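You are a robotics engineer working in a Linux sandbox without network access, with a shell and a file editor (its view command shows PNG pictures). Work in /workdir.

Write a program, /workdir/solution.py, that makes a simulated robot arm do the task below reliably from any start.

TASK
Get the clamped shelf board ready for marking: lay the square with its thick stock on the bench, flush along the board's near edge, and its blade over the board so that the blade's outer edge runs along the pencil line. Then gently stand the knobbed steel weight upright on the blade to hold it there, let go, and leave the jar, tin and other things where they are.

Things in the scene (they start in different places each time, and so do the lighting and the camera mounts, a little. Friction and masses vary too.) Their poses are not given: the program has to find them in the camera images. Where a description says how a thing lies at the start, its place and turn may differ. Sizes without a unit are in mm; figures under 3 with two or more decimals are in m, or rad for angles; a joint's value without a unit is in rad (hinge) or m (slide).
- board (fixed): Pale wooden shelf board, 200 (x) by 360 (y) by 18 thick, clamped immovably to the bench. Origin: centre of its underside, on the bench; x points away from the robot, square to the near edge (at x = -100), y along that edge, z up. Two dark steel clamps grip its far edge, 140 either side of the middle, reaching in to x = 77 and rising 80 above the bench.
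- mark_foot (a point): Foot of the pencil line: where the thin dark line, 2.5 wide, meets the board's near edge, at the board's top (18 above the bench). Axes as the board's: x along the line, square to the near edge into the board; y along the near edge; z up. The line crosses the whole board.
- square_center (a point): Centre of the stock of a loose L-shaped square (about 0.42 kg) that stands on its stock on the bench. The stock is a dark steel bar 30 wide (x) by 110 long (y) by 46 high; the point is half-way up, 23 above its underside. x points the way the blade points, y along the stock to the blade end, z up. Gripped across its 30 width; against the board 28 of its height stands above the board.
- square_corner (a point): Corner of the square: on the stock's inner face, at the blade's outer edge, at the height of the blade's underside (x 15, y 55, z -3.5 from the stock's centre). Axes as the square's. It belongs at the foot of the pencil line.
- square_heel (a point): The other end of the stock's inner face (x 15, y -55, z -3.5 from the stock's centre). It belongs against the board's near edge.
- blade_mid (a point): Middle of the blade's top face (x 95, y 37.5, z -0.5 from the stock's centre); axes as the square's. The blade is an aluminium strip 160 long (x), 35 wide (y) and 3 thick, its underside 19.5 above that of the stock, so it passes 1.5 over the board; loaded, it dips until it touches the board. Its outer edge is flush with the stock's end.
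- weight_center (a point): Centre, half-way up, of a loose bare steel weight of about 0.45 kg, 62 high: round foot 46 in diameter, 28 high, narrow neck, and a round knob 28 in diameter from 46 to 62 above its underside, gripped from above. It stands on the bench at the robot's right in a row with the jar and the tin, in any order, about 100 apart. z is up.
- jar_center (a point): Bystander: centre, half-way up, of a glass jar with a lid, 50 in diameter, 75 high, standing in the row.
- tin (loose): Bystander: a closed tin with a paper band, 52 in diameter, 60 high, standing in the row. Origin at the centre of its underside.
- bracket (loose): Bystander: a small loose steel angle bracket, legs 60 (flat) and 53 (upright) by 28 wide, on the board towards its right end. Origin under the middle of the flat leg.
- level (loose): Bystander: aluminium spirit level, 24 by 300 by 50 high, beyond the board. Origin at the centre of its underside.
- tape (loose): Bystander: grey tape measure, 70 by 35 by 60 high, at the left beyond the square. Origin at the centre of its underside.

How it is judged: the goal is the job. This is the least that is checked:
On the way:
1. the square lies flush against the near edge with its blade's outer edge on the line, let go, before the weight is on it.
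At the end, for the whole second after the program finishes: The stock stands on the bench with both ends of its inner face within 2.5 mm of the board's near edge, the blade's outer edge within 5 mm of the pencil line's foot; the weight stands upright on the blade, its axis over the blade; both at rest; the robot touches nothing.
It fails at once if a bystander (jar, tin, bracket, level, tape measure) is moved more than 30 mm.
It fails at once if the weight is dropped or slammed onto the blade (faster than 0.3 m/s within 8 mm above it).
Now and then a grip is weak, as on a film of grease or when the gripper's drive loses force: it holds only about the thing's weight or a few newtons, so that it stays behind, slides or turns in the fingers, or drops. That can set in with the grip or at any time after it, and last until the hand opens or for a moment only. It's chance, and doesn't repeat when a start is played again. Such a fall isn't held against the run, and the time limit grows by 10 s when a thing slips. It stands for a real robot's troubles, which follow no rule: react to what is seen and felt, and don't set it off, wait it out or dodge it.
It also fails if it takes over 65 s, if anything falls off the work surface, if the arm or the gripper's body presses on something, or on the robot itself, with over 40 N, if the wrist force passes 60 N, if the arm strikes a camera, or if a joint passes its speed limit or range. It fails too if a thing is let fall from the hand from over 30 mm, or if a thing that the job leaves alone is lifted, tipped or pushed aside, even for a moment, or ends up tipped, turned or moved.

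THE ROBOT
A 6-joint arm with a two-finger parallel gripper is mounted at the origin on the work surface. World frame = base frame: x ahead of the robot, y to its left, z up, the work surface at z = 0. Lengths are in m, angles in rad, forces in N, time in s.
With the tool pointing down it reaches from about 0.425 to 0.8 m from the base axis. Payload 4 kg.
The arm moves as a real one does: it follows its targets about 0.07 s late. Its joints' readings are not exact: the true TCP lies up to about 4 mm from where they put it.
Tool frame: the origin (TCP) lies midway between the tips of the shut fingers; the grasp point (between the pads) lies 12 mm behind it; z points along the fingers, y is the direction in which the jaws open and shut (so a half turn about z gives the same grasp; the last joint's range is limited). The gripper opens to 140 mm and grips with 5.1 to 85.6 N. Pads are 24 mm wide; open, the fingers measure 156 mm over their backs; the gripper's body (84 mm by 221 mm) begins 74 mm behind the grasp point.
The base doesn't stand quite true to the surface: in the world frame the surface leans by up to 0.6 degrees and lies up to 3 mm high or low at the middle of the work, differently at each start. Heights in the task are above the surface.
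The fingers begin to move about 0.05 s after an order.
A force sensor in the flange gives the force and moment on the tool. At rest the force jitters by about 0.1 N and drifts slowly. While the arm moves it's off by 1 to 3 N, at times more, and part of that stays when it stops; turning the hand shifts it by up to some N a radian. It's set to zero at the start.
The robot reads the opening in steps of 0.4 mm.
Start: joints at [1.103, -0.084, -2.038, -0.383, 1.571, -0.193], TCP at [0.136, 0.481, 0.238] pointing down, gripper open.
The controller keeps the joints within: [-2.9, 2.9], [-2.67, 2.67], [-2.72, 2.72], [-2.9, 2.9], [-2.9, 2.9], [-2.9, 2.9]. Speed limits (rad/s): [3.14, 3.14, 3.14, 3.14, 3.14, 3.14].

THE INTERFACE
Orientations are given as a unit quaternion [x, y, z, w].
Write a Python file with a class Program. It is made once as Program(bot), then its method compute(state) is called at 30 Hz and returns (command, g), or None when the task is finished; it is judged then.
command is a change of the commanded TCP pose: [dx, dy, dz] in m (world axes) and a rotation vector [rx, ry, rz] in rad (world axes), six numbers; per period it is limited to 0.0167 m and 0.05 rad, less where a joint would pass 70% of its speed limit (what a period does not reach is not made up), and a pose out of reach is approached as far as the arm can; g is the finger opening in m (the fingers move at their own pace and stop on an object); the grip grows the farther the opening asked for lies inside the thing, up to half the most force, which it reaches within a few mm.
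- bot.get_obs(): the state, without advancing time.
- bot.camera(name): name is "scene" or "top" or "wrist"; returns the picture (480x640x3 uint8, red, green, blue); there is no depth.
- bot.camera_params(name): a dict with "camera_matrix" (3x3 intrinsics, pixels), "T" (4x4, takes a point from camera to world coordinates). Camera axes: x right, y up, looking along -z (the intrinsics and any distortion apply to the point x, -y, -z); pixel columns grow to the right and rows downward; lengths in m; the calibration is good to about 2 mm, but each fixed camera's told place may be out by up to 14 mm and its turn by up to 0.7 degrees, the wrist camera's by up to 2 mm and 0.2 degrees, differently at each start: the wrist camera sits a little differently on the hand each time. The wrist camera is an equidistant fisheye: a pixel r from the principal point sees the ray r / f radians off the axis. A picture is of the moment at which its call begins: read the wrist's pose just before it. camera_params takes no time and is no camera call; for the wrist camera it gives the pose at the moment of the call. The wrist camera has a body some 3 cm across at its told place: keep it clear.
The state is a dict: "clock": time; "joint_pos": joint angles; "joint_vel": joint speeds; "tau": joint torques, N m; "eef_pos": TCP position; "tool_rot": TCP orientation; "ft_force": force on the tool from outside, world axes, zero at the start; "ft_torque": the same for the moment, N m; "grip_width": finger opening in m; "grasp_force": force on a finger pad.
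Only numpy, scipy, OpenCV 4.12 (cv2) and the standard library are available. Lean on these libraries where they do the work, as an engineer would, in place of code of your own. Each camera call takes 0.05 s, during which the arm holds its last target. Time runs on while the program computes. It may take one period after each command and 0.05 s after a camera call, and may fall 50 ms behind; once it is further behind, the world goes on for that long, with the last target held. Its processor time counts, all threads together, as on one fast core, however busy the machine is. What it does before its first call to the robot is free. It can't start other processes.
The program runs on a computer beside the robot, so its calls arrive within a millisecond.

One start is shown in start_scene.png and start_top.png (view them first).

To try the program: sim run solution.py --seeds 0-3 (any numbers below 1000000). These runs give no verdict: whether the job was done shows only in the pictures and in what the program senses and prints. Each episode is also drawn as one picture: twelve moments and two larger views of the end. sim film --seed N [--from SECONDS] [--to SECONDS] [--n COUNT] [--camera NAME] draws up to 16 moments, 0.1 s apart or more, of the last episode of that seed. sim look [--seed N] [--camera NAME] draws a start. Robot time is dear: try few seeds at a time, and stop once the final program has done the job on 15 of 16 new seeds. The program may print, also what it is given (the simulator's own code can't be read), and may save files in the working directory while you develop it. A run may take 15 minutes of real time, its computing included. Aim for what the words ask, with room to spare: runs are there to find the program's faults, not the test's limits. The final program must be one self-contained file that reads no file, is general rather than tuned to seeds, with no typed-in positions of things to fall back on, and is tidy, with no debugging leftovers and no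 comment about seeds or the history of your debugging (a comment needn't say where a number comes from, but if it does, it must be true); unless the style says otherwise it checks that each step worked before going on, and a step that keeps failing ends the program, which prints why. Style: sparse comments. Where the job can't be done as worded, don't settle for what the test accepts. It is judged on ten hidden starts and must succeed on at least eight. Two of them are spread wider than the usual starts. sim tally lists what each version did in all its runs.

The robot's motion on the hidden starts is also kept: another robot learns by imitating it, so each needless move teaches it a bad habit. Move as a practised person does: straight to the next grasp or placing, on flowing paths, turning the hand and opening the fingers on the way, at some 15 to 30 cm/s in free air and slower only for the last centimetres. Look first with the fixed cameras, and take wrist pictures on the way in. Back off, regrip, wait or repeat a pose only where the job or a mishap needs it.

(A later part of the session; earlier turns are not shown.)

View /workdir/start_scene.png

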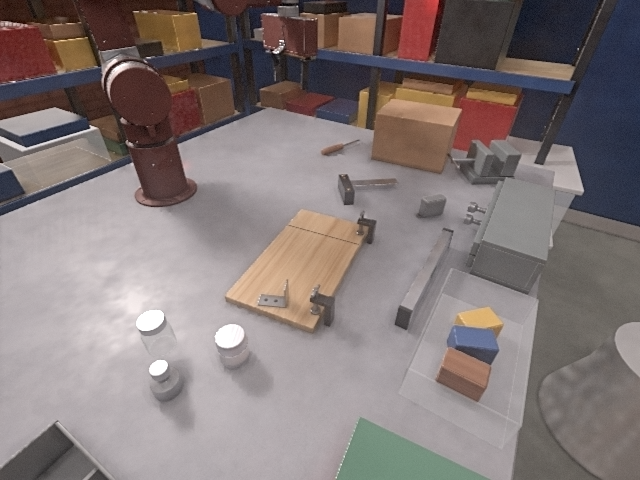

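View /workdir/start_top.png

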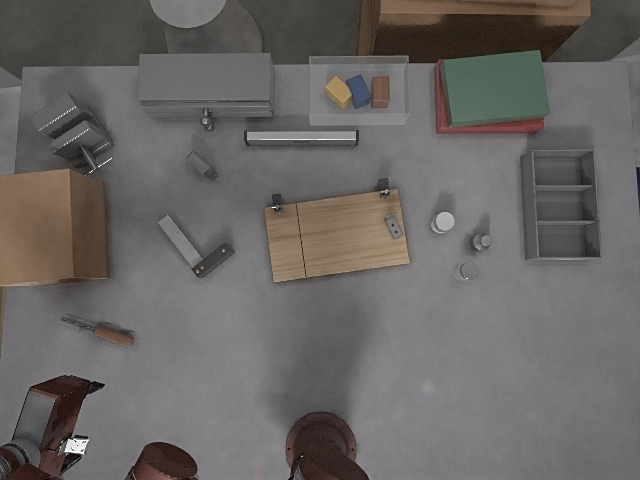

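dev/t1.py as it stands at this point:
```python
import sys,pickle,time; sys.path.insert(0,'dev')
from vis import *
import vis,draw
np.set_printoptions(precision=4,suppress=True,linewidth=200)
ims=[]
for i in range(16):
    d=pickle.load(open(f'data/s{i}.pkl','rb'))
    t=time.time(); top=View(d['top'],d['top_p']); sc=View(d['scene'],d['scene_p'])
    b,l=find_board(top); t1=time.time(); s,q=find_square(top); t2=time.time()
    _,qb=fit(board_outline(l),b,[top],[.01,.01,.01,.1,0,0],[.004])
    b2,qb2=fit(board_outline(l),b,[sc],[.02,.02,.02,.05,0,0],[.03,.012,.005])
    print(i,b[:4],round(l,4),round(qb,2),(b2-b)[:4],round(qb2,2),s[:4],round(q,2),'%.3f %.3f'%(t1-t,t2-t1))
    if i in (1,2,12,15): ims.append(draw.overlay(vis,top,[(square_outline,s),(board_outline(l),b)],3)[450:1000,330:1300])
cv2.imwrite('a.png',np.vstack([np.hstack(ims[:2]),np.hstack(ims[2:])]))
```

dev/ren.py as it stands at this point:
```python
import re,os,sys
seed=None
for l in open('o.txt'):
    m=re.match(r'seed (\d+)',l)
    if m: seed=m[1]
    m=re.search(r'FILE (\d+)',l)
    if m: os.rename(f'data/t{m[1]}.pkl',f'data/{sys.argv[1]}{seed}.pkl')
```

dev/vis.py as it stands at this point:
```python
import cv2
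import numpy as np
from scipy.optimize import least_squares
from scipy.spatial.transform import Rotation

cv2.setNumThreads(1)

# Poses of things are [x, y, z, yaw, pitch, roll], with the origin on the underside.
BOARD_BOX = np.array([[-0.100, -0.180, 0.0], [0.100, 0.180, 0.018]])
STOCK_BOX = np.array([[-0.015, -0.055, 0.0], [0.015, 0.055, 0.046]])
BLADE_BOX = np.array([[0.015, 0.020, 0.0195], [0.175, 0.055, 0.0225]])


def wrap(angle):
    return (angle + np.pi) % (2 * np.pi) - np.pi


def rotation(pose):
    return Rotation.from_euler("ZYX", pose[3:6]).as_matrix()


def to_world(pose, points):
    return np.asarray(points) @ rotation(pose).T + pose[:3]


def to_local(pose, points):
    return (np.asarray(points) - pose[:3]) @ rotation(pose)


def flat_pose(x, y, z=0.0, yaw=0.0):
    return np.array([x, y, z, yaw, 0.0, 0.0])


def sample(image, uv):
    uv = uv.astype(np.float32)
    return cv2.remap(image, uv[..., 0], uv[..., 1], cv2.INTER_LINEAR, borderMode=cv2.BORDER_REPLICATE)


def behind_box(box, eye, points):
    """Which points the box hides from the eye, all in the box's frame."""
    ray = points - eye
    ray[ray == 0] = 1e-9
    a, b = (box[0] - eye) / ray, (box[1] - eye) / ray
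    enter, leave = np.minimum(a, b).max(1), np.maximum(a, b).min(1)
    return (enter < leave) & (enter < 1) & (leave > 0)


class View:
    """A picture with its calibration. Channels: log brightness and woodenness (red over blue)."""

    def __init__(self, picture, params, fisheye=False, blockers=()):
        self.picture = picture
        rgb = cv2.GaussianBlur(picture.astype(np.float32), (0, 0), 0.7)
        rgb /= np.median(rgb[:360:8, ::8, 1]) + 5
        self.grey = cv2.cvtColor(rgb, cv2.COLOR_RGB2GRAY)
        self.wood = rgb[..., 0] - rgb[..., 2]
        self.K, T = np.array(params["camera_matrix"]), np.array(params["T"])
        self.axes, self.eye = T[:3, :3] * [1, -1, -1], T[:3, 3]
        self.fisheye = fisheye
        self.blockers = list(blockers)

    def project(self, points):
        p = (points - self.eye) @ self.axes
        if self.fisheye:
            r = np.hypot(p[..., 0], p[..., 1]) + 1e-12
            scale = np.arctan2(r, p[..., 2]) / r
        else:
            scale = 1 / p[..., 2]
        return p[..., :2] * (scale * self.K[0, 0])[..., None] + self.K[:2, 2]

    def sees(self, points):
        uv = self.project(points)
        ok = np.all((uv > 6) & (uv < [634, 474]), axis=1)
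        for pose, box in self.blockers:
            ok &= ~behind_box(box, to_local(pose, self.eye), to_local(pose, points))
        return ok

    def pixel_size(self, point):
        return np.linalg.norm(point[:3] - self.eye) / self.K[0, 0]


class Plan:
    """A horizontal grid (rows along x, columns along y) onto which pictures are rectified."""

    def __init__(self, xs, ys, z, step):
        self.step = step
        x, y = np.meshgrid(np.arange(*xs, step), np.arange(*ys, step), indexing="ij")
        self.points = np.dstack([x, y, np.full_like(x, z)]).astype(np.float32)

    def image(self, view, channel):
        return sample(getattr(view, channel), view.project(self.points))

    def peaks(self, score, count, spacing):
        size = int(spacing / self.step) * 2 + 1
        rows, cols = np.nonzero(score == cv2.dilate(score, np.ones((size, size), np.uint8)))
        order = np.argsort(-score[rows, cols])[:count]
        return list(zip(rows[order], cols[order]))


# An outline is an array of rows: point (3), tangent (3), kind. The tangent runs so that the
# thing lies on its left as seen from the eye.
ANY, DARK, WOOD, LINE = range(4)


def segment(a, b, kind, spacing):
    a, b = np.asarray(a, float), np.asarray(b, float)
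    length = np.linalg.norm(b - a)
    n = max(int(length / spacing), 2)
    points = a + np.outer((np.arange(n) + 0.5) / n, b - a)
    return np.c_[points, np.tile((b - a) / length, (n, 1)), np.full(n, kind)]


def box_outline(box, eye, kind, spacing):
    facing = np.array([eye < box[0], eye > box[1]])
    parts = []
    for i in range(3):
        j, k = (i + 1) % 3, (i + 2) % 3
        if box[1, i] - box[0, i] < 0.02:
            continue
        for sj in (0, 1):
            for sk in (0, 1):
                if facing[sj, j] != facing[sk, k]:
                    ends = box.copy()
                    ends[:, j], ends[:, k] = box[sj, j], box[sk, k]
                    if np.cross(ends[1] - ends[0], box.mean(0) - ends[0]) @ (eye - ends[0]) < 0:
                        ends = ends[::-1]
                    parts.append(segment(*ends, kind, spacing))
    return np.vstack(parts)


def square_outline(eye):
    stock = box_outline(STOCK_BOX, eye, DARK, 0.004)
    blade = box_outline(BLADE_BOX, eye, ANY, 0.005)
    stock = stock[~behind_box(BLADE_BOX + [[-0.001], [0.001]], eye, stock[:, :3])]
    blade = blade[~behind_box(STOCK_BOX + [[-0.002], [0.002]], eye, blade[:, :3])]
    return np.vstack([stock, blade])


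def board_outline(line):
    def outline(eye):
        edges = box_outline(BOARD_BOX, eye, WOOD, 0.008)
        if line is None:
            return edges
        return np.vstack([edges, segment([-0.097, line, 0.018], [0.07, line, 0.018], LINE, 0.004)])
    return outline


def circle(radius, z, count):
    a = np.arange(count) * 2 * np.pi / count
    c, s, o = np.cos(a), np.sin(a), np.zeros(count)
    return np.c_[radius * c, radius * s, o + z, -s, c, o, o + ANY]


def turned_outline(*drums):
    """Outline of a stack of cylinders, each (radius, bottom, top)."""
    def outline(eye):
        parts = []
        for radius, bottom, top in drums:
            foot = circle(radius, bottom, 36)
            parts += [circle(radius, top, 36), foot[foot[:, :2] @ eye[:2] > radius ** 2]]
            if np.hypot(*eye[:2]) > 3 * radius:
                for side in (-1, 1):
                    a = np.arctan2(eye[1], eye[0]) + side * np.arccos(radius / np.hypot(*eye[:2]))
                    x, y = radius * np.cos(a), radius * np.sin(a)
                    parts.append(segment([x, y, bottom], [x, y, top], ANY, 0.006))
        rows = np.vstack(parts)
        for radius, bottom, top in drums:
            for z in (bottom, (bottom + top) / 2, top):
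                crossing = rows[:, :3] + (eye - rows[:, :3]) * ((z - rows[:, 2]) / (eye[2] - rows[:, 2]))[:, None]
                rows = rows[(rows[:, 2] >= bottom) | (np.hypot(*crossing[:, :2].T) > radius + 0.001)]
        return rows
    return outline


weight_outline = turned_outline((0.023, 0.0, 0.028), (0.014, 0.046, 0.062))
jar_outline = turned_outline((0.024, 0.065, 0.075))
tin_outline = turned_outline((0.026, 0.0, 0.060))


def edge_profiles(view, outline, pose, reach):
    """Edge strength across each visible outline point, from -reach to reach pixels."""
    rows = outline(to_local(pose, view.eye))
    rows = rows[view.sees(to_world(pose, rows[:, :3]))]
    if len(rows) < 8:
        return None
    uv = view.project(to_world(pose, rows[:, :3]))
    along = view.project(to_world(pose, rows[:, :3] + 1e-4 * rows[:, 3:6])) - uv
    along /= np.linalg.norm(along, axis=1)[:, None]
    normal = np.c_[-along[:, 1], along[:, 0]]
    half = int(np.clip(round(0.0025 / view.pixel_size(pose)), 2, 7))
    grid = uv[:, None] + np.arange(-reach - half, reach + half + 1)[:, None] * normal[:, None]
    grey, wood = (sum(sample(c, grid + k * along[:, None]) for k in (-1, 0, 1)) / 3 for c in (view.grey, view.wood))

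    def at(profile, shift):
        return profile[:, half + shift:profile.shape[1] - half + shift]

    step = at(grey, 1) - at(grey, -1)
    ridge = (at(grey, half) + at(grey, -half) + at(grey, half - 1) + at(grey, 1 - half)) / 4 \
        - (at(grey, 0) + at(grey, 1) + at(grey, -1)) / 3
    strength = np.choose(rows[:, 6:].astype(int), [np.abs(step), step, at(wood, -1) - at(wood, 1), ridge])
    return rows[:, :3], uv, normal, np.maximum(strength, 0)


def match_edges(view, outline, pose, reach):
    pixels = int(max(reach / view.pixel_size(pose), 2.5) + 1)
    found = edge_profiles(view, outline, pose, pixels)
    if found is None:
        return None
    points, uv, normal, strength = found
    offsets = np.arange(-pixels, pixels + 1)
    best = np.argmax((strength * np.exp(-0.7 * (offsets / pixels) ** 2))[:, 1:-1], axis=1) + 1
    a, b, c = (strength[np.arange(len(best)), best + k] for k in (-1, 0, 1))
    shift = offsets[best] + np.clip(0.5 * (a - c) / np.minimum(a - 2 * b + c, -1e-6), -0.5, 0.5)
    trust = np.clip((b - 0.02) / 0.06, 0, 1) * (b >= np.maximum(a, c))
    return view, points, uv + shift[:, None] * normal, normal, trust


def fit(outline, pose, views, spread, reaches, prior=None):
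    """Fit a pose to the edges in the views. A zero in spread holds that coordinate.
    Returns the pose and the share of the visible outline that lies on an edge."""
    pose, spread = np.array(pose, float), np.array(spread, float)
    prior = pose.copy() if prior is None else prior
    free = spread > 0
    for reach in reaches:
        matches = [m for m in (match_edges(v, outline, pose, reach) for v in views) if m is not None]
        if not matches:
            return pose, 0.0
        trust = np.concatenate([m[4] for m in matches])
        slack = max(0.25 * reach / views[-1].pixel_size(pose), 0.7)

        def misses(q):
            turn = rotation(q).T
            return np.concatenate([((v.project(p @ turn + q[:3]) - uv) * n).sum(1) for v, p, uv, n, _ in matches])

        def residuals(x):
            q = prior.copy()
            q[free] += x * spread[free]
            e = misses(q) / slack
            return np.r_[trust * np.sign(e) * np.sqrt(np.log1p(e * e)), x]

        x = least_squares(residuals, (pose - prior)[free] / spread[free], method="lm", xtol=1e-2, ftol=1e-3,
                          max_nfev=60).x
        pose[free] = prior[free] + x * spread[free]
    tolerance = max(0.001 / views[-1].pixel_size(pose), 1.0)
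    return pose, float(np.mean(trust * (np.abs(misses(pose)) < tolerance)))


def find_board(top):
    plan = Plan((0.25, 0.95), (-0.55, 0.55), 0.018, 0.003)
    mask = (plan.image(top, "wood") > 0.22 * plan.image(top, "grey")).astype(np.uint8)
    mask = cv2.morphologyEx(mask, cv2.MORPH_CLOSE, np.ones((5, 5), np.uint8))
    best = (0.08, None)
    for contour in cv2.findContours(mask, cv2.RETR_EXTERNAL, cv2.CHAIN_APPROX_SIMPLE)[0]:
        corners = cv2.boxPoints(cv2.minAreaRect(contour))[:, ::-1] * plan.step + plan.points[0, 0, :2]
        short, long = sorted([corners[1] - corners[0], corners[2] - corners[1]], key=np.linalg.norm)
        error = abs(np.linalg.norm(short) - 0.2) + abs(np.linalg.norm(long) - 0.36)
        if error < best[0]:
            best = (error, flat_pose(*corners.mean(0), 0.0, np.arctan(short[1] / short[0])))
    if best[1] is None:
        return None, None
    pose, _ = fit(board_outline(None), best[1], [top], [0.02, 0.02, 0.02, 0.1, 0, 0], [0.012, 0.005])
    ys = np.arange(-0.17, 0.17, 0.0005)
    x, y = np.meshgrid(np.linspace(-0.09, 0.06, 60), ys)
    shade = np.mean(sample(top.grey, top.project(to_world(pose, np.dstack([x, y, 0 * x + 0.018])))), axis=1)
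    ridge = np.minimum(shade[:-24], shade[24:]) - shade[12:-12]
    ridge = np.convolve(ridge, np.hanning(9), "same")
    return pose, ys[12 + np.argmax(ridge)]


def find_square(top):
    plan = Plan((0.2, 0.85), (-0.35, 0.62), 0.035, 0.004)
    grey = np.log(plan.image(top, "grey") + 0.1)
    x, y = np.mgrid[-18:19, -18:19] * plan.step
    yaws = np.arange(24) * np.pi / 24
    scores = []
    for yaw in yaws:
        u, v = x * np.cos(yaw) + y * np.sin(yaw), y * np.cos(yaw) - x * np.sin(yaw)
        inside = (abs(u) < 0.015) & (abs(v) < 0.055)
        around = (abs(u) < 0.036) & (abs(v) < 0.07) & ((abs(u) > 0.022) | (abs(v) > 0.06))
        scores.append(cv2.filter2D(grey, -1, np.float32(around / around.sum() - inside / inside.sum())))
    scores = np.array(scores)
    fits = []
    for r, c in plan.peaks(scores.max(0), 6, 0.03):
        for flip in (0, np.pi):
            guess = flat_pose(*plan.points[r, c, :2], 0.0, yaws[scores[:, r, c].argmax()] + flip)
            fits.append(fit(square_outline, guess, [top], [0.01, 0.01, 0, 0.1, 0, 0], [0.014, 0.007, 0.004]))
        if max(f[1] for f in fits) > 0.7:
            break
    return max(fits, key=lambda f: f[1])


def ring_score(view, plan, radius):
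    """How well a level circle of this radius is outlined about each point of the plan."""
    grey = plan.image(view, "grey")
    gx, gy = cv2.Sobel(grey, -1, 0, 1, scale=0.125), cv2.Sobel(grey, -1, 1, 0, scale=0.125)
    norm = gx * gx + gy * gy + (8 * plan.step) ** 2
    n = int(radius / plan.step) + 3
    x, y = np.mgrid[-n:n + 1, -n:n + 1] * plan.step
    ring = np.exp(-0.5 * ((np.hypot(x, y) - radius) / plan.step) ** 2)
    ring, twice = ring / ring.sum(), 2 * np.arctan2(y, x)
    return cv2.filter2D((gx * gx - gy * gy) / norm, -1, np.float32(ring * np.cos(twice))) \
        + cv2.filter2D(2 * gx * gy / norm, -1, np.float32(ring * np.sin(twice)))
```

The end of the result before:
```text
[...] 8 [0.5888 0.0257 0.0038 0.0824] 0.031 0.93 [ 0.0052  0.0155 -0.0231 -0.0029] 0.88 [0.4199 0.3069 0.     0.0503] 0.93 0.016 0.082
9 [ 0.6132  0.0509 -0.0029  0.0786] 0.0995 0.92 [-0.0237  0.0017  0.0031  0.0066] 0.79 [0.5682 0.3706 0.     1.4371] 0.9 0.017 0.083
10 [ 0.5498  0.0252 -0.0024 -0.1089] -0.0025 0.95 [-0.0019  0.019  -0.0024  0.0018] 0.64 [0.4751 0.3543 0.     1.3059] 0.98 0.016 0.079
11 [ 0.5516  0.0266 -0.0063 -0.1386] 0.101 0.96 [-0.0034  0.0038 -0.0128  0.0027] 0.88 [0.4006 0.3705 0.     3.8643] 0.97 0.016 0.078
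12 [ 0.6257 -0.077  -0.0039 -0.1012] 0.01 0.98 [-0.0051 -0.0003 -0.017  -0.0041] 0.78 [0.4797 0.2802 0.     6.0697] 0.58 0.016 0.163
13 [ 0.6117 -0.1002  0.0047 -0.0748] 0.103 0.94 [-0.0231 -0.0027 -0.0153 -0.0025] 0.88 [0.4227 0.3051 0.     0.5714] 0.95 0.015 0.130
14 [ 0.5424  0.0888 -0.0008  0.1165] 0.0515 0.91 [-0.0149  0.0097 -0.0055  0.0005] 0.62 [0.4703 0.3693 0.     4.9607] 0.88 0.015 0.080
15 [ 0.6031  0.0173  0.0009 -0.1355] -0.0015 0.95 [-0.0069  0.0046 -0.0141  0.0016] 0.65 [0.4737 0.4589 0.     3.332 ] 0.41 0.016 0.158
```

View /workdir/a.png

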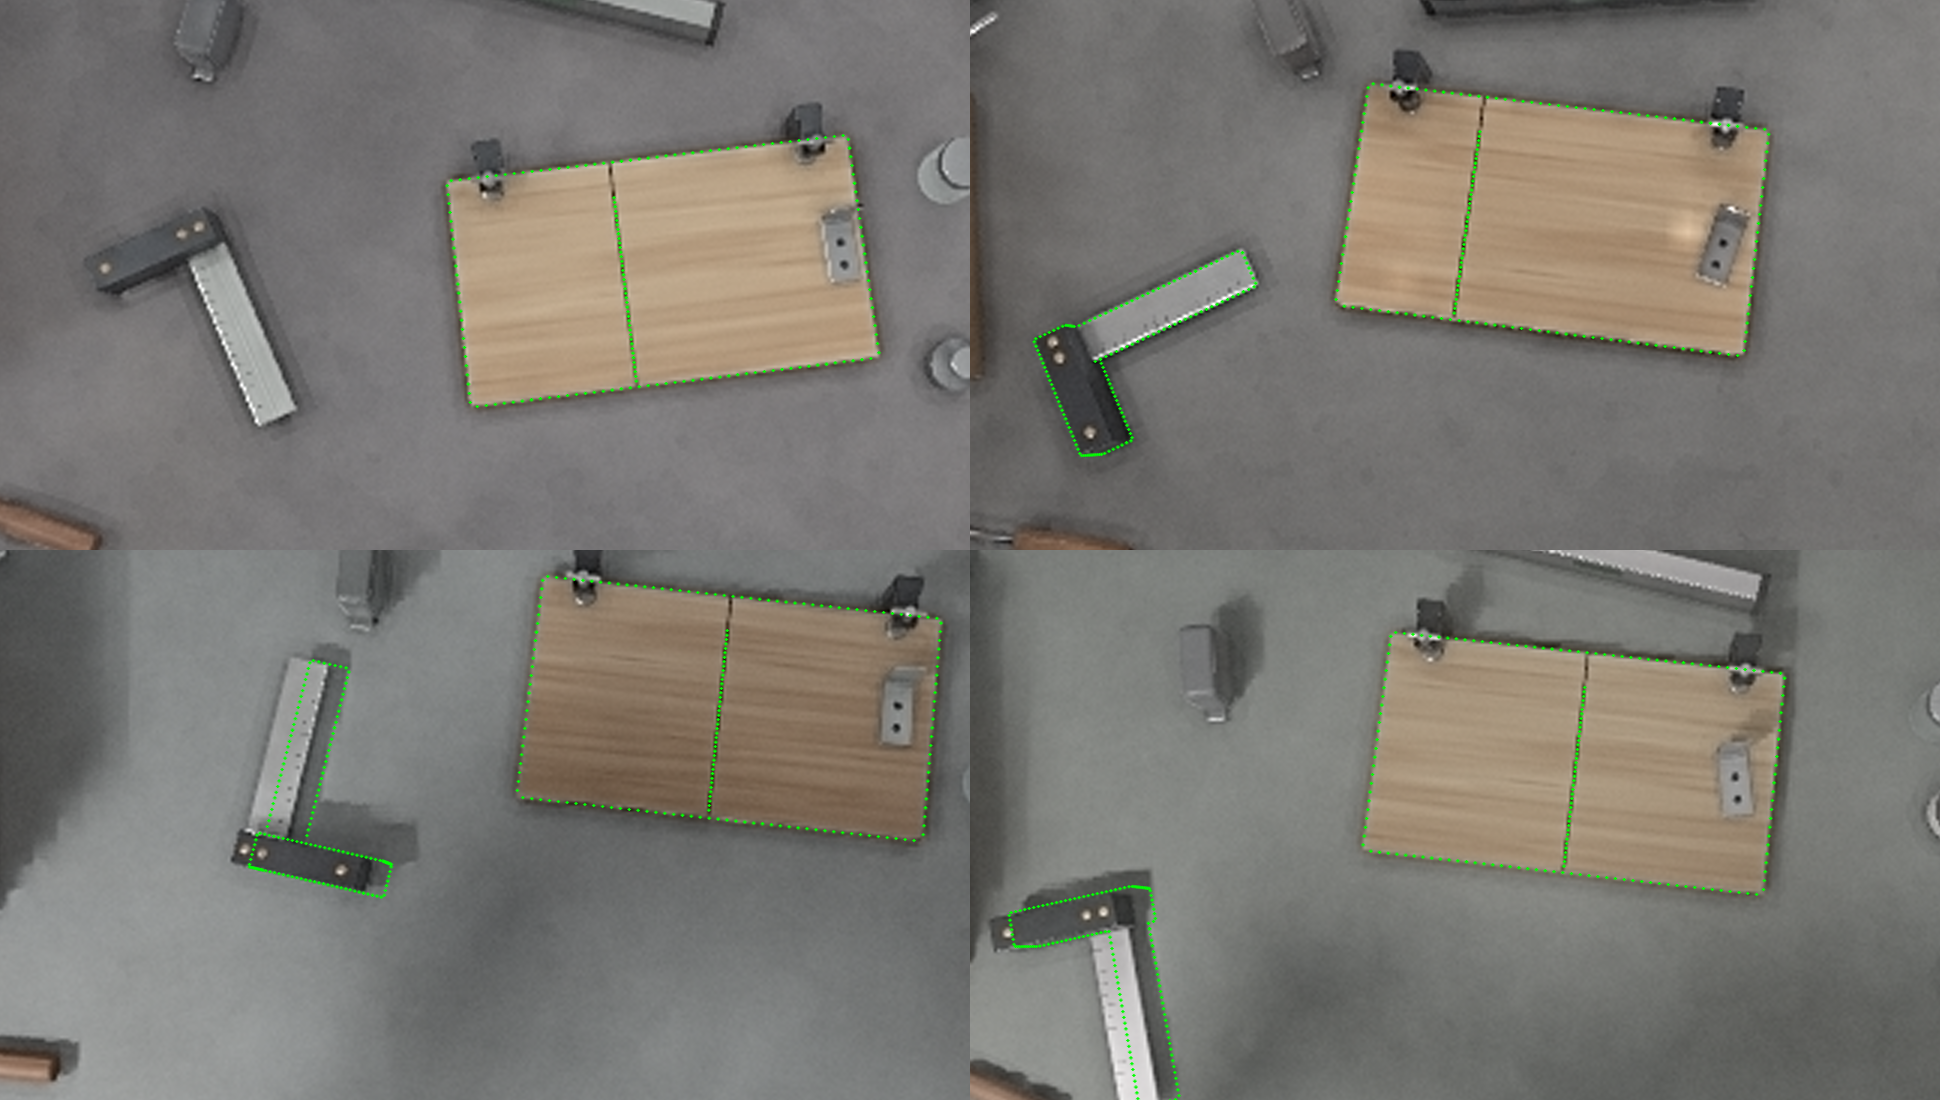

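```bash
cd /workdir; cat > dev/t2.py <<'E'
import sys,pickle,time; sys.path.insert(0,'dev')
from vis import *
acc=0;n=0
x,y=np.meshgrid(np.arange(-.04,.19,.00025),np.arange(.08,-.08,-.00025))
for i in (0,3,4,5,6,7,8,9,10,11,13,14):
    d=pickle.load(open(f'data/s{i}.pkl','rb'))
    top=View(d['top'],d['top_p']); s,q=find_square(top)
    acc=acc+sample(d['top'].astype('f'),top.project(to_world(s,np.dstack([x,y,0*x+.046]))));n+=1
acc/=n
w=cv2.GaussianBlur(acc[...,0]-acc[...,2],(0,0),4)
for r,c in zip(*np.nonzero((w==cv2.dilate(w,np.ones((21,21))))&(w>12))): print(x[r,c],y[r,c],w[r,c])
cv2.imwrite('a.png',acc[...,::-1]*1.3)
E
python3 dev/t2.py
```

View /workdir/a.png

```text
-0.00024999999999996553 0.04449999999999997 16.455193
3.469446951953614e-17 0.030499999999999958 15.757477
3.469446951953614e-17 -0.040250000000000105 15.912397
[ WARN:0@1.782] global loadsave.cpp:1063 imwrite_ Unsupported depth image for selected encoder is fallbacked to CV_8U.
```

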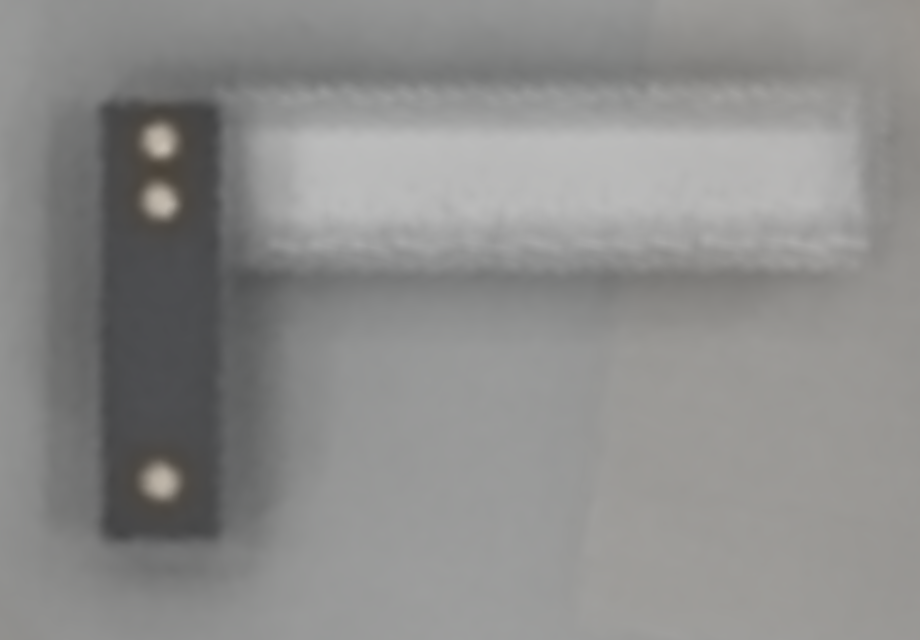

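```bash
cd /workdir; python3 - <<'E'
s=open('dev/vis.py').read()
a=s.index('def find_square'); b=s.index('def ring_score')
s=s[:a]+'''def find_square(view, plan, spread):
    """Find the square by the three brass rivets on its stock; returns pose and quality."""
    warm = plan.image(view, "wood") + 0.3 * plan.image(view, "grey")
    spot = cv2.GaussianBlur(warm, (0, 0), 0.002 / plan.step) - cv2.GaussianBlur(warm, (0, 0), 0.006 / plan.step)
    spot /= cv2.GaussianBlur(plan.image(view, "grey"), (0, 0), 0.006 / plan.step) + 0.2
    cells = tuple(np.transpose(plan.peaks(spot, 120, 0.006)))
    xy, strength = plan.points[cells][:, :2].astype(float), spot[cells]
    gaps = cdist(xy, xy)
    first, last = np.nonzero(abs(gaps - 0.085) < 0.012)
    misses = cdist(xy[first] + (xy[last] - xy[first]) * 15 / 85, xy)
    score = np.min([strength[first], strength[last], strength[misses.argmin(1)]], 0) * (misses.min(1) < 0.0035)
    best = (None, 0.0)
    for i in np.argsort(-score)[:5]:
        a, b = xy[first[i]], xy[last[i]]
        guess = flat_pose(*(a + (b - a) * 45 / 85), plan.points[0, 0, 2] - 0.046, np.arctan2(b[0] - a[0], a[1] - b[1]))
        best = max(best, fit(square_outline, guess, [view], spread, [0.006, 0.003]), key=lambda f: f[1])
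        if best[1] > 0.65:
            break
    return best


def scan(view, outline, pose, radius, step):
    """Slide the outline over the bench around a pose; returns the best pose and its score."""
    rows = outline(to_local(pose, view.eye))
    rows = rows[view.sees(to_world(pose, rows[:, :3]))]
    if len(rows) < 20:
        return pose, 0.0
    points = to_world(pose, rows[:, :3])
    along = view.project(to_world(pose, rows[:, :3] + 1e-4 * rows[:, 3:6])) - view.project(points)
    along /= np.linalg.norm(along, axis=1)[:, None]
    shifts = Plan((-radius, radius), (-radius, radius), 0.0, step).points.reshape(-1, 3)
    gx, gy = np.moveaxis(sample(view.gradient, view.project(points + shifts[:, None])), 2, 0)
    across, parallel = gx * along[:, 1] - gy * along[:, 0], gx * along[:, 0] + gy * along[:, 1]
    score = np.mean((across ** 2 - parallel ** 2) / (gx ** 2 + gy ** 2 + 0.02 ** 2), axis=1)
    return pose + np.r_[shifts[score.argmax()], 0, 0, 0], float(score.max())


'''+s[b:]+'''

def find_row(top, scene):
    """The weight's pose and the places of the jar and the tin."""
    def candidates(z, radius):
        plan = Plan((0.25, 0.80), (-0.58, -0.10), z, 0.002)
        return [flat_pose(*plan.points[cell][:2]) for cell in plan.peaks(ring_score(top, plan, radius), 8, 0.025)]

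    def rate(outline, pose):
        pose, above = scan(top, outline, pose, 0.006, 0.0015)
        return above + scan(scene, outline, pose, 0.018, 0.002)[1], pose

    weights = sorted((rate(weight_outline, p) for p in candidates(0.062, 0.014)), key=lambda f: -f[0])
    others = sorted((rate(o, p) for p in candidates(0.067, 0.0245) for o in (jar_outline, tin_outline)), key=lambda f: -f[0])
    return weights, others
'''
s=s.replace("from scipy.spatial.transform","from scipy.spatial.distance import cdist\nfrom scipy.spatial.transform")
s=s.replace("    return np.vstack([stock, blade])","    rivets = [circle(0.004, 0.046, 12, WOOD) + [0, y, 0, 0, 0, 0, 0] for y in RIVETS]\n    return np.vstack([stock, blade, *rivets])")
s=s.replace("def circle(radius, z, count):","def circle(radius, z, count, kind=ANY):").replace("o + ANY]","o + kind]")
s=s.replace("\n\n\ndef wrap","\nRIVETS = (0.045, 0.030, -0.040)\n\n\ndef wrap")
s=s.replace("        self.K, T =","        self.gradient = cv2.merge([cv2.Sobel(self.grey, -1, *d, scale=0.125) for d in ((1, 0), (0, 1))])\n        self.K, T =")
open('dev/vis.py','w').write(s)
E
cat > dev/t1.py <<'E'
import sys,pickle,time; sys.path.insert(0,'dev')
from vis import *
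import vis,draw
np.set_printoptions(precision=3,suppress=True,linewidth=200)
ims=[]
for i in range(16):
    d=pickle.load(open(f'data/s{i}.pkl','rb'))
    t=time.time(); top=View(d['top'],d['top_p']); sc=View(d['scene'],d['scene_p'])
    b,l=find_board(top); t1=time.time(); s,q=find_square(top,Plan((.2,.8),(-.3,.6),.046+b[2],.002),[.01,.01,.005,.1,0,0]); t2=time.time()
    b2,qb2=fit(board_outline(l),b,[sc],[.02,.02,.02,.05,0,0],[.03,.012,.005])
    sc.eye=sc.eye+b[:3]-b2[:3]-[0,0,b[2]]; top.eye=top.eye-[0,0,b[2]]
    w,o=find_row(top,sc); t3=time.time()
    print(i,s[:4],round(q,2),'%.3f %.3f %.3f'%(t1-t,t2-t1,t3-t2))
    print('   w',*['%.2f %s'%(a,p[:2]) for a,p in w[:4]]); print('   o',*['%.2f %s'%(a,p[:2]) for a,p in o[:7]])
    if i<6: ims.append(draw.overlay(vis,sc,[(weight_outline,w[0][1])],3)[800:1350,200:1000])
cv2.imwrite('a.png',np.vstack([np.hstack(ims[:3]),np.hstack(ims[3:])]))
E
python3 dev/t1.py
```

View /workdir/a.png

```text
0 [ 0.414  0.341  0.007 -0.273] 0.8 0.023 0.021 0.081
   w 1.40 [ 0.452 -0.45 ] 0.86 [ 0.665 -0.329] 0.75 [ 0.55  -0.358] 0.69 [ 0.791 -0.132]
   o 1.70 [ 0.546 -0.362] 1.54 [ 0.548 -0.366] 1.44 [ 0.657 -0.318] 1.41 [ 0.652 -0.315] 0.78 [ 0.45  -0.436] 0.75 [ 0.453 -0.439] 0.73 [ 0.485 -0.141]
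1 [ 0.542  0.403 -0.006 -2.698] 0.83 0.017 0.020 0.082
   w 1.39 [ 0.455 -0.295] 0.86 [ 0.623 -0.299] 0.76 [ 0.568 -0.376] 0.67 [ 0.636 -0.162]
   o 1.78 [ 0.557 -0.374] 1.54 [ 0.558 -0.379] 1.53 [ 0.624 -0.29 ] 1.47 [ 0.624 -0.292] 0.93 [ 0.456 -0.288] 0.90 [ 0.654 -0.16 ] 0.88 [ 0.456 -0.282]
2 [ 0.429  0.471  0.01  -1.132] 0.85 0.017 0.019 0.077
   w 1.43 [ 0.534 -0.444] 0.96 [ 0.531 -0.328] 0.67 [ 0.79  -0.105] 0.55 [ 0.588 -0.103]
   o 1.77 [ 0.528 -0.316] 1.63 [ 0.418 -0.353] 1.55 [ 0.529 -0.319] 1.44 [ 0.42  -0.357] 0.90 [ 0.515 -0.566] 0.80 [ 0.534 -0.432] 0.75 [ 0.509 -0.56 ]
3 [0.515 0.28  0.003 2.01 ] 0.8 0.020 0.020 0.076
   w 1.35 [ 0.476 -0.266] 0.82 [ 0.387 -0.346] 0.70 [ 0.72  -0.172] 0.52 [ 0.744 -0.172]
   o 1.80 [ 0.394 -0.348] 1.56 [ 0.394 -0.353] 1.47 [ 0.609 -0.348] 1.30 [ 0.612 -0.351] 1.00 [ 0.474 -0.252] 0.99 [ 0.476 -0.255] 0.68 [ 0.711 -0.18 ]
4 [ 0.459  0.394 -0.014 -1.441] 0.85 0.017 0.019 0.082
   w 1.35 [ 0.627 -0.264] 0.78 [ 0.468 -0.32 ] 0.78 [ 0.55  -0.355] 0.71 [ 0.746 -0.104]
   o 1.87 [ 0.464 -0.306] 1.59 [ 0.544 -0.339] 1.39 [ 0.466 -0.311] 1.37 [ 0.546 -0.342] 0.99 [ 0.619 -0.255] 0.97 [ 0.603 -0.573] 0.93 [ 0.6  -0.57]
5 [ 0.477  0.353 -0.011 -2.885] 0.83 0.017 0.021 0.085
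   w 1.36 [ 0.573 -0.323] 1.04 [ 0.406 -0.345] 0.79 [ 0.671 -0.367] 0.61 [ 0.694 -0.204]
   o 1.64 [ 0.404 -0.33 ] 1.59 [ 0.659 -0.352] 1.58 [ 0.404 -0.335] 1.21 [ 0.662 -0.353] 0.89 [ 0.608 -0.206] 0.86 [ 0.568 -0.312] 0.80 [ 0.568 -0.315]
6 [ 0.529  0.391 -0.002 -1.034] 0.78 0.024 0.024 0.092
   w 1.22 [ 0.508 -0.474] 0.68 [ 0.504 -0.35 ] 0.53 [ 0.636 -0.216] 0.47 [ 0.583 -0.208]
   o 1.58 [ 0.502 -0.355] 1.32 [ 0.637 -0.36 ] 1.30 [ 0.502 -0.358] 1.17 [ 0.641 -0.365] 0.73 [ 0.5   -0.453] 0.72 [ 0.701 -0.302] 0.67 [ 0.555 -0.304]
7 [ 0.482  0.476 -0.002 -2.156] 0.86 0.019 0.027 0.092
   w 1.33 [ 0.644 -0.32 ] 0.79 [ 0.544 -0.392] 0.65 [ 0.569 -0.186] 0.64 [ 0.672 -0.183]
   o 1.76 [ 0.543 -0.397] 1.53 [ 0.546 -0.401] 1.40 [ 0.429 -0.322] 1.16 [ 0.432 -0.325] 0.99 [ 0.633 -0.312] 0.84 [ 0.663 -0.186] 0.75 [ 0.634 -0.306]
8 [0.42  0.307 0.    0.051] 0.82 0.023 0.024 0.090
   w 1.36 [ 0.479 -0.346] 0.73 [ 0.608 -0.355] 0.72 [ 0.379 -0.339] 0.65 [ 0.799 -0.151]
   o 1.85 [ 0.61  -0.359] 1.62 [ 0.381 -0.323] 1.41 [ 0.612 -0.363] 1.35 [ 0.38  -0.327] 1.02 [ 0.48  -0.337] 0.97 [ 0.48  -0.332] 0.82 [ 0.518 -0.583]
9 [ 0.569  0.374 -0.01   1.439] 0.82 0.020 0.024 0.086
   w 1.42 [ 0.53  -0.266] 1.02 [ 0.424 -0.376] 0.89 [ 0.677 -0.34 ] 0.54 [ 0.535 -0.114]
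   o 1.77 [ 0.424 -0.364] 1.59 [ 0.424 -0.369] 1.46 [ 0.666 -0.329] 1.29 [ 0.666 -0.329] 0.96 [ 0.524 -0.255] 0.88 [ 0.522 -0.252] 0.68 [ 0.591 -0.106]
10 [0.475 0.354 0.001 1.306] 0.9 0.019 0.022 0.091
   w 1.46 [ 0.495 -0.313] 0.89 [ 0.628 -0.348] 0.69 [ 0.793 -0.108] 0.62 [ 0.531 -0.12 ]
   o 1.59 [ 0.622 -0.336] 1.54 [ 0.418 -0.364] 1.42 [ 0.625 -0.341] 1.23 [ 0.418 -0.367] 0.85 [ 0.608 -0.566] 0.78 [ 0.494 -0.301] 0.77 [ 0.494 -0.297]
11 [ 0.401  0.373 -0.008 -2.417] 0.85 0.021 0.023 0.089
   w 1.40 [ 0.498 -0.259] 0.79 [ 0.763 -0.147] 0.79 [ 0.52  -0.398] 0.59 [ 0.638 -0.125]
   o 1.77 [ 0.399 -0.388] 1.54 [ 0.514 -0.38 ] 1.47 [ 0.4   -0.391] 1.29 [ 0.515 -0.385] 0.90 [ 0.495 -0.246] 0.90 [ 0.495 -0.254] 0.75 [ 0.532 -0.125]
12 [ 0.484  0.298 -0.006 -0.203] 0.84 0.017 0.022 0.091
   w 1.39 [ 0.531 -0.393] 0.78 [ 0.482 -0.328] 0.71 [ 0.567 -0.318] 0.62 [ 0.621 -0.224]
   o 1.77 [ 0.476 -0.33 ] 1.67 [ 0.56 -0.31] 1.53 [ 0.478 -0.335] 1.24 [ 0.56  -0.313] 1.11 [ 0.529 -0.375] 0.91 [ 0.529 -0.381] 0.71 [ 0.708 -0.227]
13 [0.423 0.304 0.003 0.572] 0.85 0.019 0.022 0.086
   w 1.49 [ 0.578 -0.423] 0.71 [ 0.57  -0.551] 0.65 [ 0.65  -0.345] 0.53 [ 0.744 -0.272]
   o 1.82 [ 0.414 -0.353] 1.61 [ 0.64  -0.342] 1.44 [ 0.414 -0.357] 1.20 [ 0.641 -0.342] 1.01 [ 0.576 -0.411] 0.86 [ 0.683 -0.364] 0.83 [ 0.574 -0.408]
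14 [ 0.471  0.372 -0.009 -1.322] 0.82 0.020 0.022 0.086
   w 1.36 [ 0.424 -0.326] 0.84 [ 0.501 -0.36 ] 0.62 [ 0.656 -0.339] 0.58 [ 0.569 -0.552]
   o 1.76 [ 0.496 -0.362] 1.50 [ 0.498 -0.366] 1.30 [ 0.648 -0.333] 1.07 [ 0.65  -0.339] 0.89 [ 0.422 -0.313] 0.79 [ 0.422 -0.307] 0.59 [ 0.504 -0.511]
15 [ 0.469  0.475  0.003 -2.947] 0.66 0.021 0.023 0.091
   w 1.50 [ 0.404 -0.336] 0.94 [ 0.55  -0.328] 0.87 [ 0.647 -0.323] 0.67 [ 0.662 -0.13 ]
   o 1.76 [ 0.546 -0.322] 1.61 [ 0.548 -0.325] 1.58 [ 0.637 -0.312] 1.16 [ 0.577 -0.356] 1.12 [ 0.636 -0.315] 0.94 [ 0.557 -0.559] 0.93 [ 0.669 -0.349]
```

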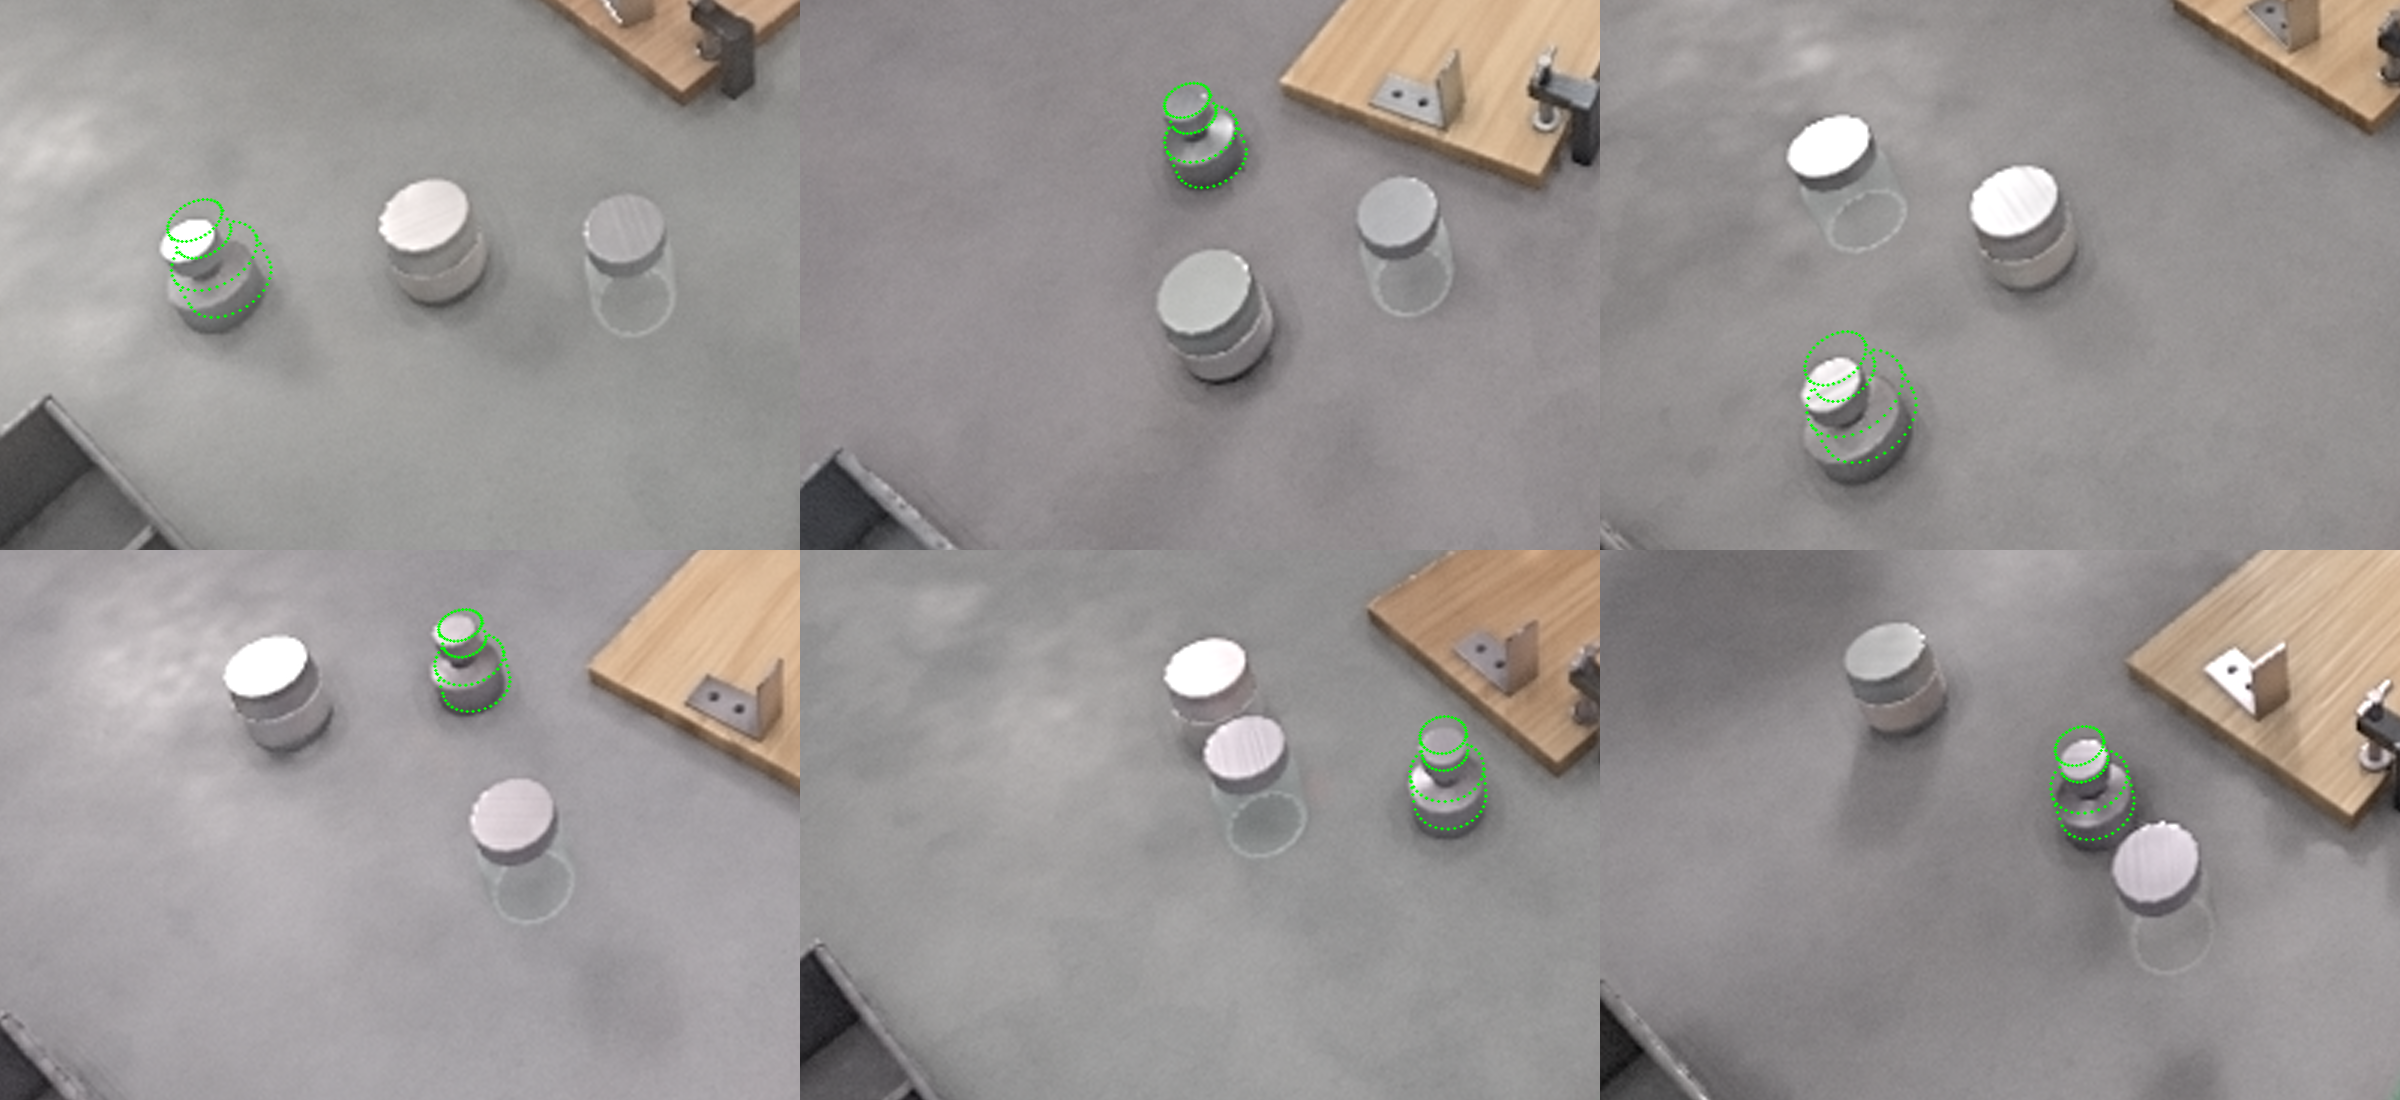

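```bash
cd /workdir; cat > dev/proto_body.py <<'E'

import pickle
DT=1/30
def ease(t,T,r):
    r=min(r,T/2); t=min(max(t,0),T)
    def up(x): return x/2-r/(2*np.pi)*np.sin(np.pi*x/r) if x<r else x-r/2
    return up(t)/(T-r) if t<T/2 else 1-up(T-t)/(T-r)
def hand_rot(yaw): return Rotation.from_euler('ZX',[yaw,np.pi])
class Program:
    def __init__(s,bot):
        s.bot=bot; s.gen=s.run(); s.moves=[]; s.t=0; s.g=.14; s.log=[]; s.pics=[]; s.tag=''
    def ref(s,t): return s.base+sum(d*ease(t-t0,T,r) for t0,T,r,d in s.moves)
    def add(s,d,T,delay=0,r=.5): s.moves.append((s.t+delay,T,r,np.array(d,float)))
    def goal(s): return s.ref(1e9)
    def wait(s,T):
        for _ in range(int(T*30)): yield
    def stop(s): s.base=s.ref(s.t); s.moves=[]
    def snap(s):
        st=s.bot.get_obs(); p=s.bot.camera_params('wrist'); im=s.bot.camera('wrist'); s.pics.append((s.tag,st,p,im))
        return View(im,p,True)
    def compute(s,st):
        s.st=st
        if s.t==0:
            m=Rotation.from_quat(st['tool_rot']).as_matrix(); s.base=np.r_[st['eef_pos'],np.arctan2(m[1,0],m[0,0])]; s.last=s.base.copy()
        try: next(s.gen)
        except StopIteration:
            pickle.dump((s.log,s.pics),open('/workdir/data/t%d.pkl'%s.k,'wb')); print('FILE',s.k); return None
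        s.t+=DT; r=s.ref(s.t); d=r-s.last; s.last=r
        s.log.append((s.tag,st,r))
        return np.r_[d[:3],0,0,d[3]],s.g
    def run(s):
        top=View(s.bot.camera('top'),s.bot.camera_params('top')); sc=View(s.bot.camera('scene'),s.bot.camera_params('scene'))
        s.k=int(top.picture.astype(int).sum())
        b,l=find_board(top); top.eye=top.eye-[0,0,b[2]]; b[2]=0
        sq,q=find_square(top,Plan((.2,.8),(-.3,.6),.046,.002),[.01,.01,.001,.1,0,0])
        w=find_row(top,sc)[0][0][1]
        yaw=wrap(sq[3]+np.pi/2); side=1
        if abs(wrap(yaw-1))>1.7: yaw=wrap(yaw+np.pi); side=-1
        s.g=.06; s.tag='go'
        s.add(np.r_[sq[:2],.12,yaw]-s.goal(),2); yield from s.wait(1.5); s.snap(); yield from s.wait(.8)
        v=s.snap(); print('top',sq)
        sq,q=find_square(v,Plan(sq[0]+np.array([-.09,.09]),sq[1]+np.array([-.09,.09]),.046,.001),[.01,.01,.01,.1,0,0]); print(sq,q)
        s.add(np.r_[sq[:2],.08,yaw+wrap(sq[3]+side*np.pi/2-yaw)]-s.goal(),.6); yield from s.wait(.9); v=s.snap()
        sq,q=fit(square_outline,sq,[v],[.01,.01,.01,.1,0,0],[.004,.002]); print(sq,q,'err',s.st['eef_pos']-s.goal()[:3])
        s.add(np.r_[sq[:2]-s.st['eef_pos'][:2],sq[2]+.028-s.st['eef_pos'][2],0],.8); yield from s.wait(1); s.snap()
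        s.tag='grip'; s.g=.02; yield from s.wait(.8); s.snap(); s.tag='carry'
        s.add([0,0,.055,0],.7); yield from s.wait(.6);  s.snap()
        tgt=to_world(b,[-.115-.015,l-.055,0]); d=np.r_[tgt,b[3]+side*np.pi/2]-s.goal(); d[2]=0
        s.add(d,2.2); yield from s.wait(1.4);s.snap(); yield from s.wait(.3); s.snap(); yield from s.wait(.7); v=s.snap()
        b2,q=fit(board_outline(l),b,[v],[.02,.02,.005,.03,0,0],[.025,.01,.003]); print(b,b2,q); b=b2
        tgt=to_world(b,[-.115-.008,l-.055,0]); s.add(np.r_[tgt[:2]-s.st['eef_pos'][:2],-.04,wrap(b[3]+side*np.pi/2-s.goal()[3])],.8); yield from s.wait(1); s.snap()
        s.tag='down'; f0=s.st['ft_force']; s.add([0,0,-.03,0],2,r=.1)
        for i in range(60):
            yield
            if s.st['ft_force'][2]-f0[2]>6: break
        s.stop(); yield from s.wait(.4); s.tag='in'; s.add([0,0,.001,0],.1); f0=s.st['ft_force']; s.add([.02*np.cos(b[3]),.02*np.sin(b[3]),0,0],1.5,r=.1)
        for i in range(50):
            yield
            if s.st['ft_force'][0]-f0[0]<-9: break
        s.stop(); yield from s.wait(.4); s.snap(); s.tag='open'; s.g=.056; yield from s.wait(.5); s.add([0,0,.09,0],.8); yield from s.wait(.6); s.snap()
        s.tag='w'; s.add(np.r_[w[:2],.13,s.goal()[3]]-s.goal(),2); yield from s.wait(1.6); s.snap(); yield from s.wait(.6); v=s.snap()
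        w2,q=scan(v,weight_outline,w,.03,.002); w3,q2=fit(weight_outline,w2,[v],[.01,.01,.005,0,0,0],[.004,.002]); print(w,w2,q,w3,q2)
        s.add(np.r_[w3[:2]-s.st['eef_pos'][:2],-.04,0],.6); yield from s.wait(.8); s.snap()
        s.add([0,0,w3[2]+.042-s.st['eef_pos'][2],0],.8); yield from s.wait(1); s.snap(); s.tag='gw'; s.g=.018; yield from s.wait(.7); s.snap()
        s.add([0,0,.1,0],.9); yield from s.wait(.9); s.snap(); s.tag='cw'
        tgt=to_world(b,[-.02,l-.0175,0]); s.add(np.r_[tgt[:2]-s.st['eef_pos'][:2],0,0],2); yield from s.wait(2); s.add([0,0,-.065,0],.7); yield from s.wait(.8); s.snap()
        s.tag='dw'; f0=s.st['ft_force']; s.add([0,0,-.03,0],1.5,r=.1)
        for i in range(50):
            yield
            if s.st['ft_force'][2]-f0[2]>4: break
        s.stop(); yield from s.wait(.3); s.g=.056; yield from s.wait(.4); s.add([0,0,.07,0],.8); yield from s.wait(.9); s.snap()
E
cat dev/vis.py dev/proto_body.py > dev/proto.py; time sim run dev/proto.py --seeds 0-1 | tee o.txt; python3 dev/ren.py p; ls pics
```

```text
seed 0: ran (25.64 s, 0.11 s of it while the program computed)
  peaks (forces smoothed over 0.04 s; joint_speed as a share of its limit): {'wrist_N': 20.03, 'joint_speed': 0.41}
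  printed:
    top [ 4.13577702e-01  3.40856157e-01 -1.17603034e-04 -2.73484284e-01
      0.00000000e+00  0.00000000e+00]
    [ 0.40544124  0.33713479 -0.00047778 -0.26573485  0.          0.        ] 0.8123632073402405
    [ 0.40573339  0.33703949 -0.00045839 -0.26563758  0.          0.        ] 0.7591636776924133 err [0.00242078 0.00441929 0.00607591]
    [ 0.51934319  0.01060033  0.         -0.15475689  0.          0.        ] [ 0.51572938  0.01011539 -0.00278264 -0.15166442  0.          0.        ] 0.6304529905319214
    [ 0.45199999 -0.44950001  0.          0.          0.          0.        ] [ 0.45399999 -0.44950001  0.          0.          0.          0.        ] 0.4665548989360507 [ 0.45350818 -0.45382373 -0.01298515  0.          0.          0.        ] 0.6383062601089478
    FILE 95429622
seed 1: ran (26.2 s, 0.13 s of it while the program computed)
  peaks (forces smoothed over 0.04 s; joint_speed as a share of its limit): {'wrist_N': 30.18, 'joint_speed': 0.39}
  printed:
    top [ 5.41917192e-01  4.03759067e-01  3.16826147e-04 -2.69761373e+00
      0.00000000e+00  0.00000000e+00]
    [ 0.54895312  0.38593995 -0.00536235 -2.69593543  0.          0.        ] 0.7836629152297974
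    [ 0.54905109  0.3863052  -0.00475661 -2.69608348  0.          0.        ] 0.7247927784919739 err [0.0023684  0.0044007  0.00602804]
    [ 0.53496089 -0.03654553  0.          0.13546246  0.          0.        ] [ 0.54102421 -0.04946545 -0.00461295  0.12904597  0.          0.        ] 0.7448979020118713
    [ 0.4555 -0.2955  0.      0.      0.      0.    ] [ 0.4615 -0.3075  0.      0.      0.      0.    ] 0.5197177437233864 [ 0.45937118 -0.30550788 -0.01544743  0.          0.          0.        ] 0.6359574198722839
    FILE 98066833
seed 0 drawn, picture: /workdir/pics/film_20_0.png
seed 1 drawn, picture: /workdir/pics/film_20_1.png
2 run
film_20_0.png
film_20_1.png

real	0m26.739s
user	0m0.015s
sys	0m0.028s
```

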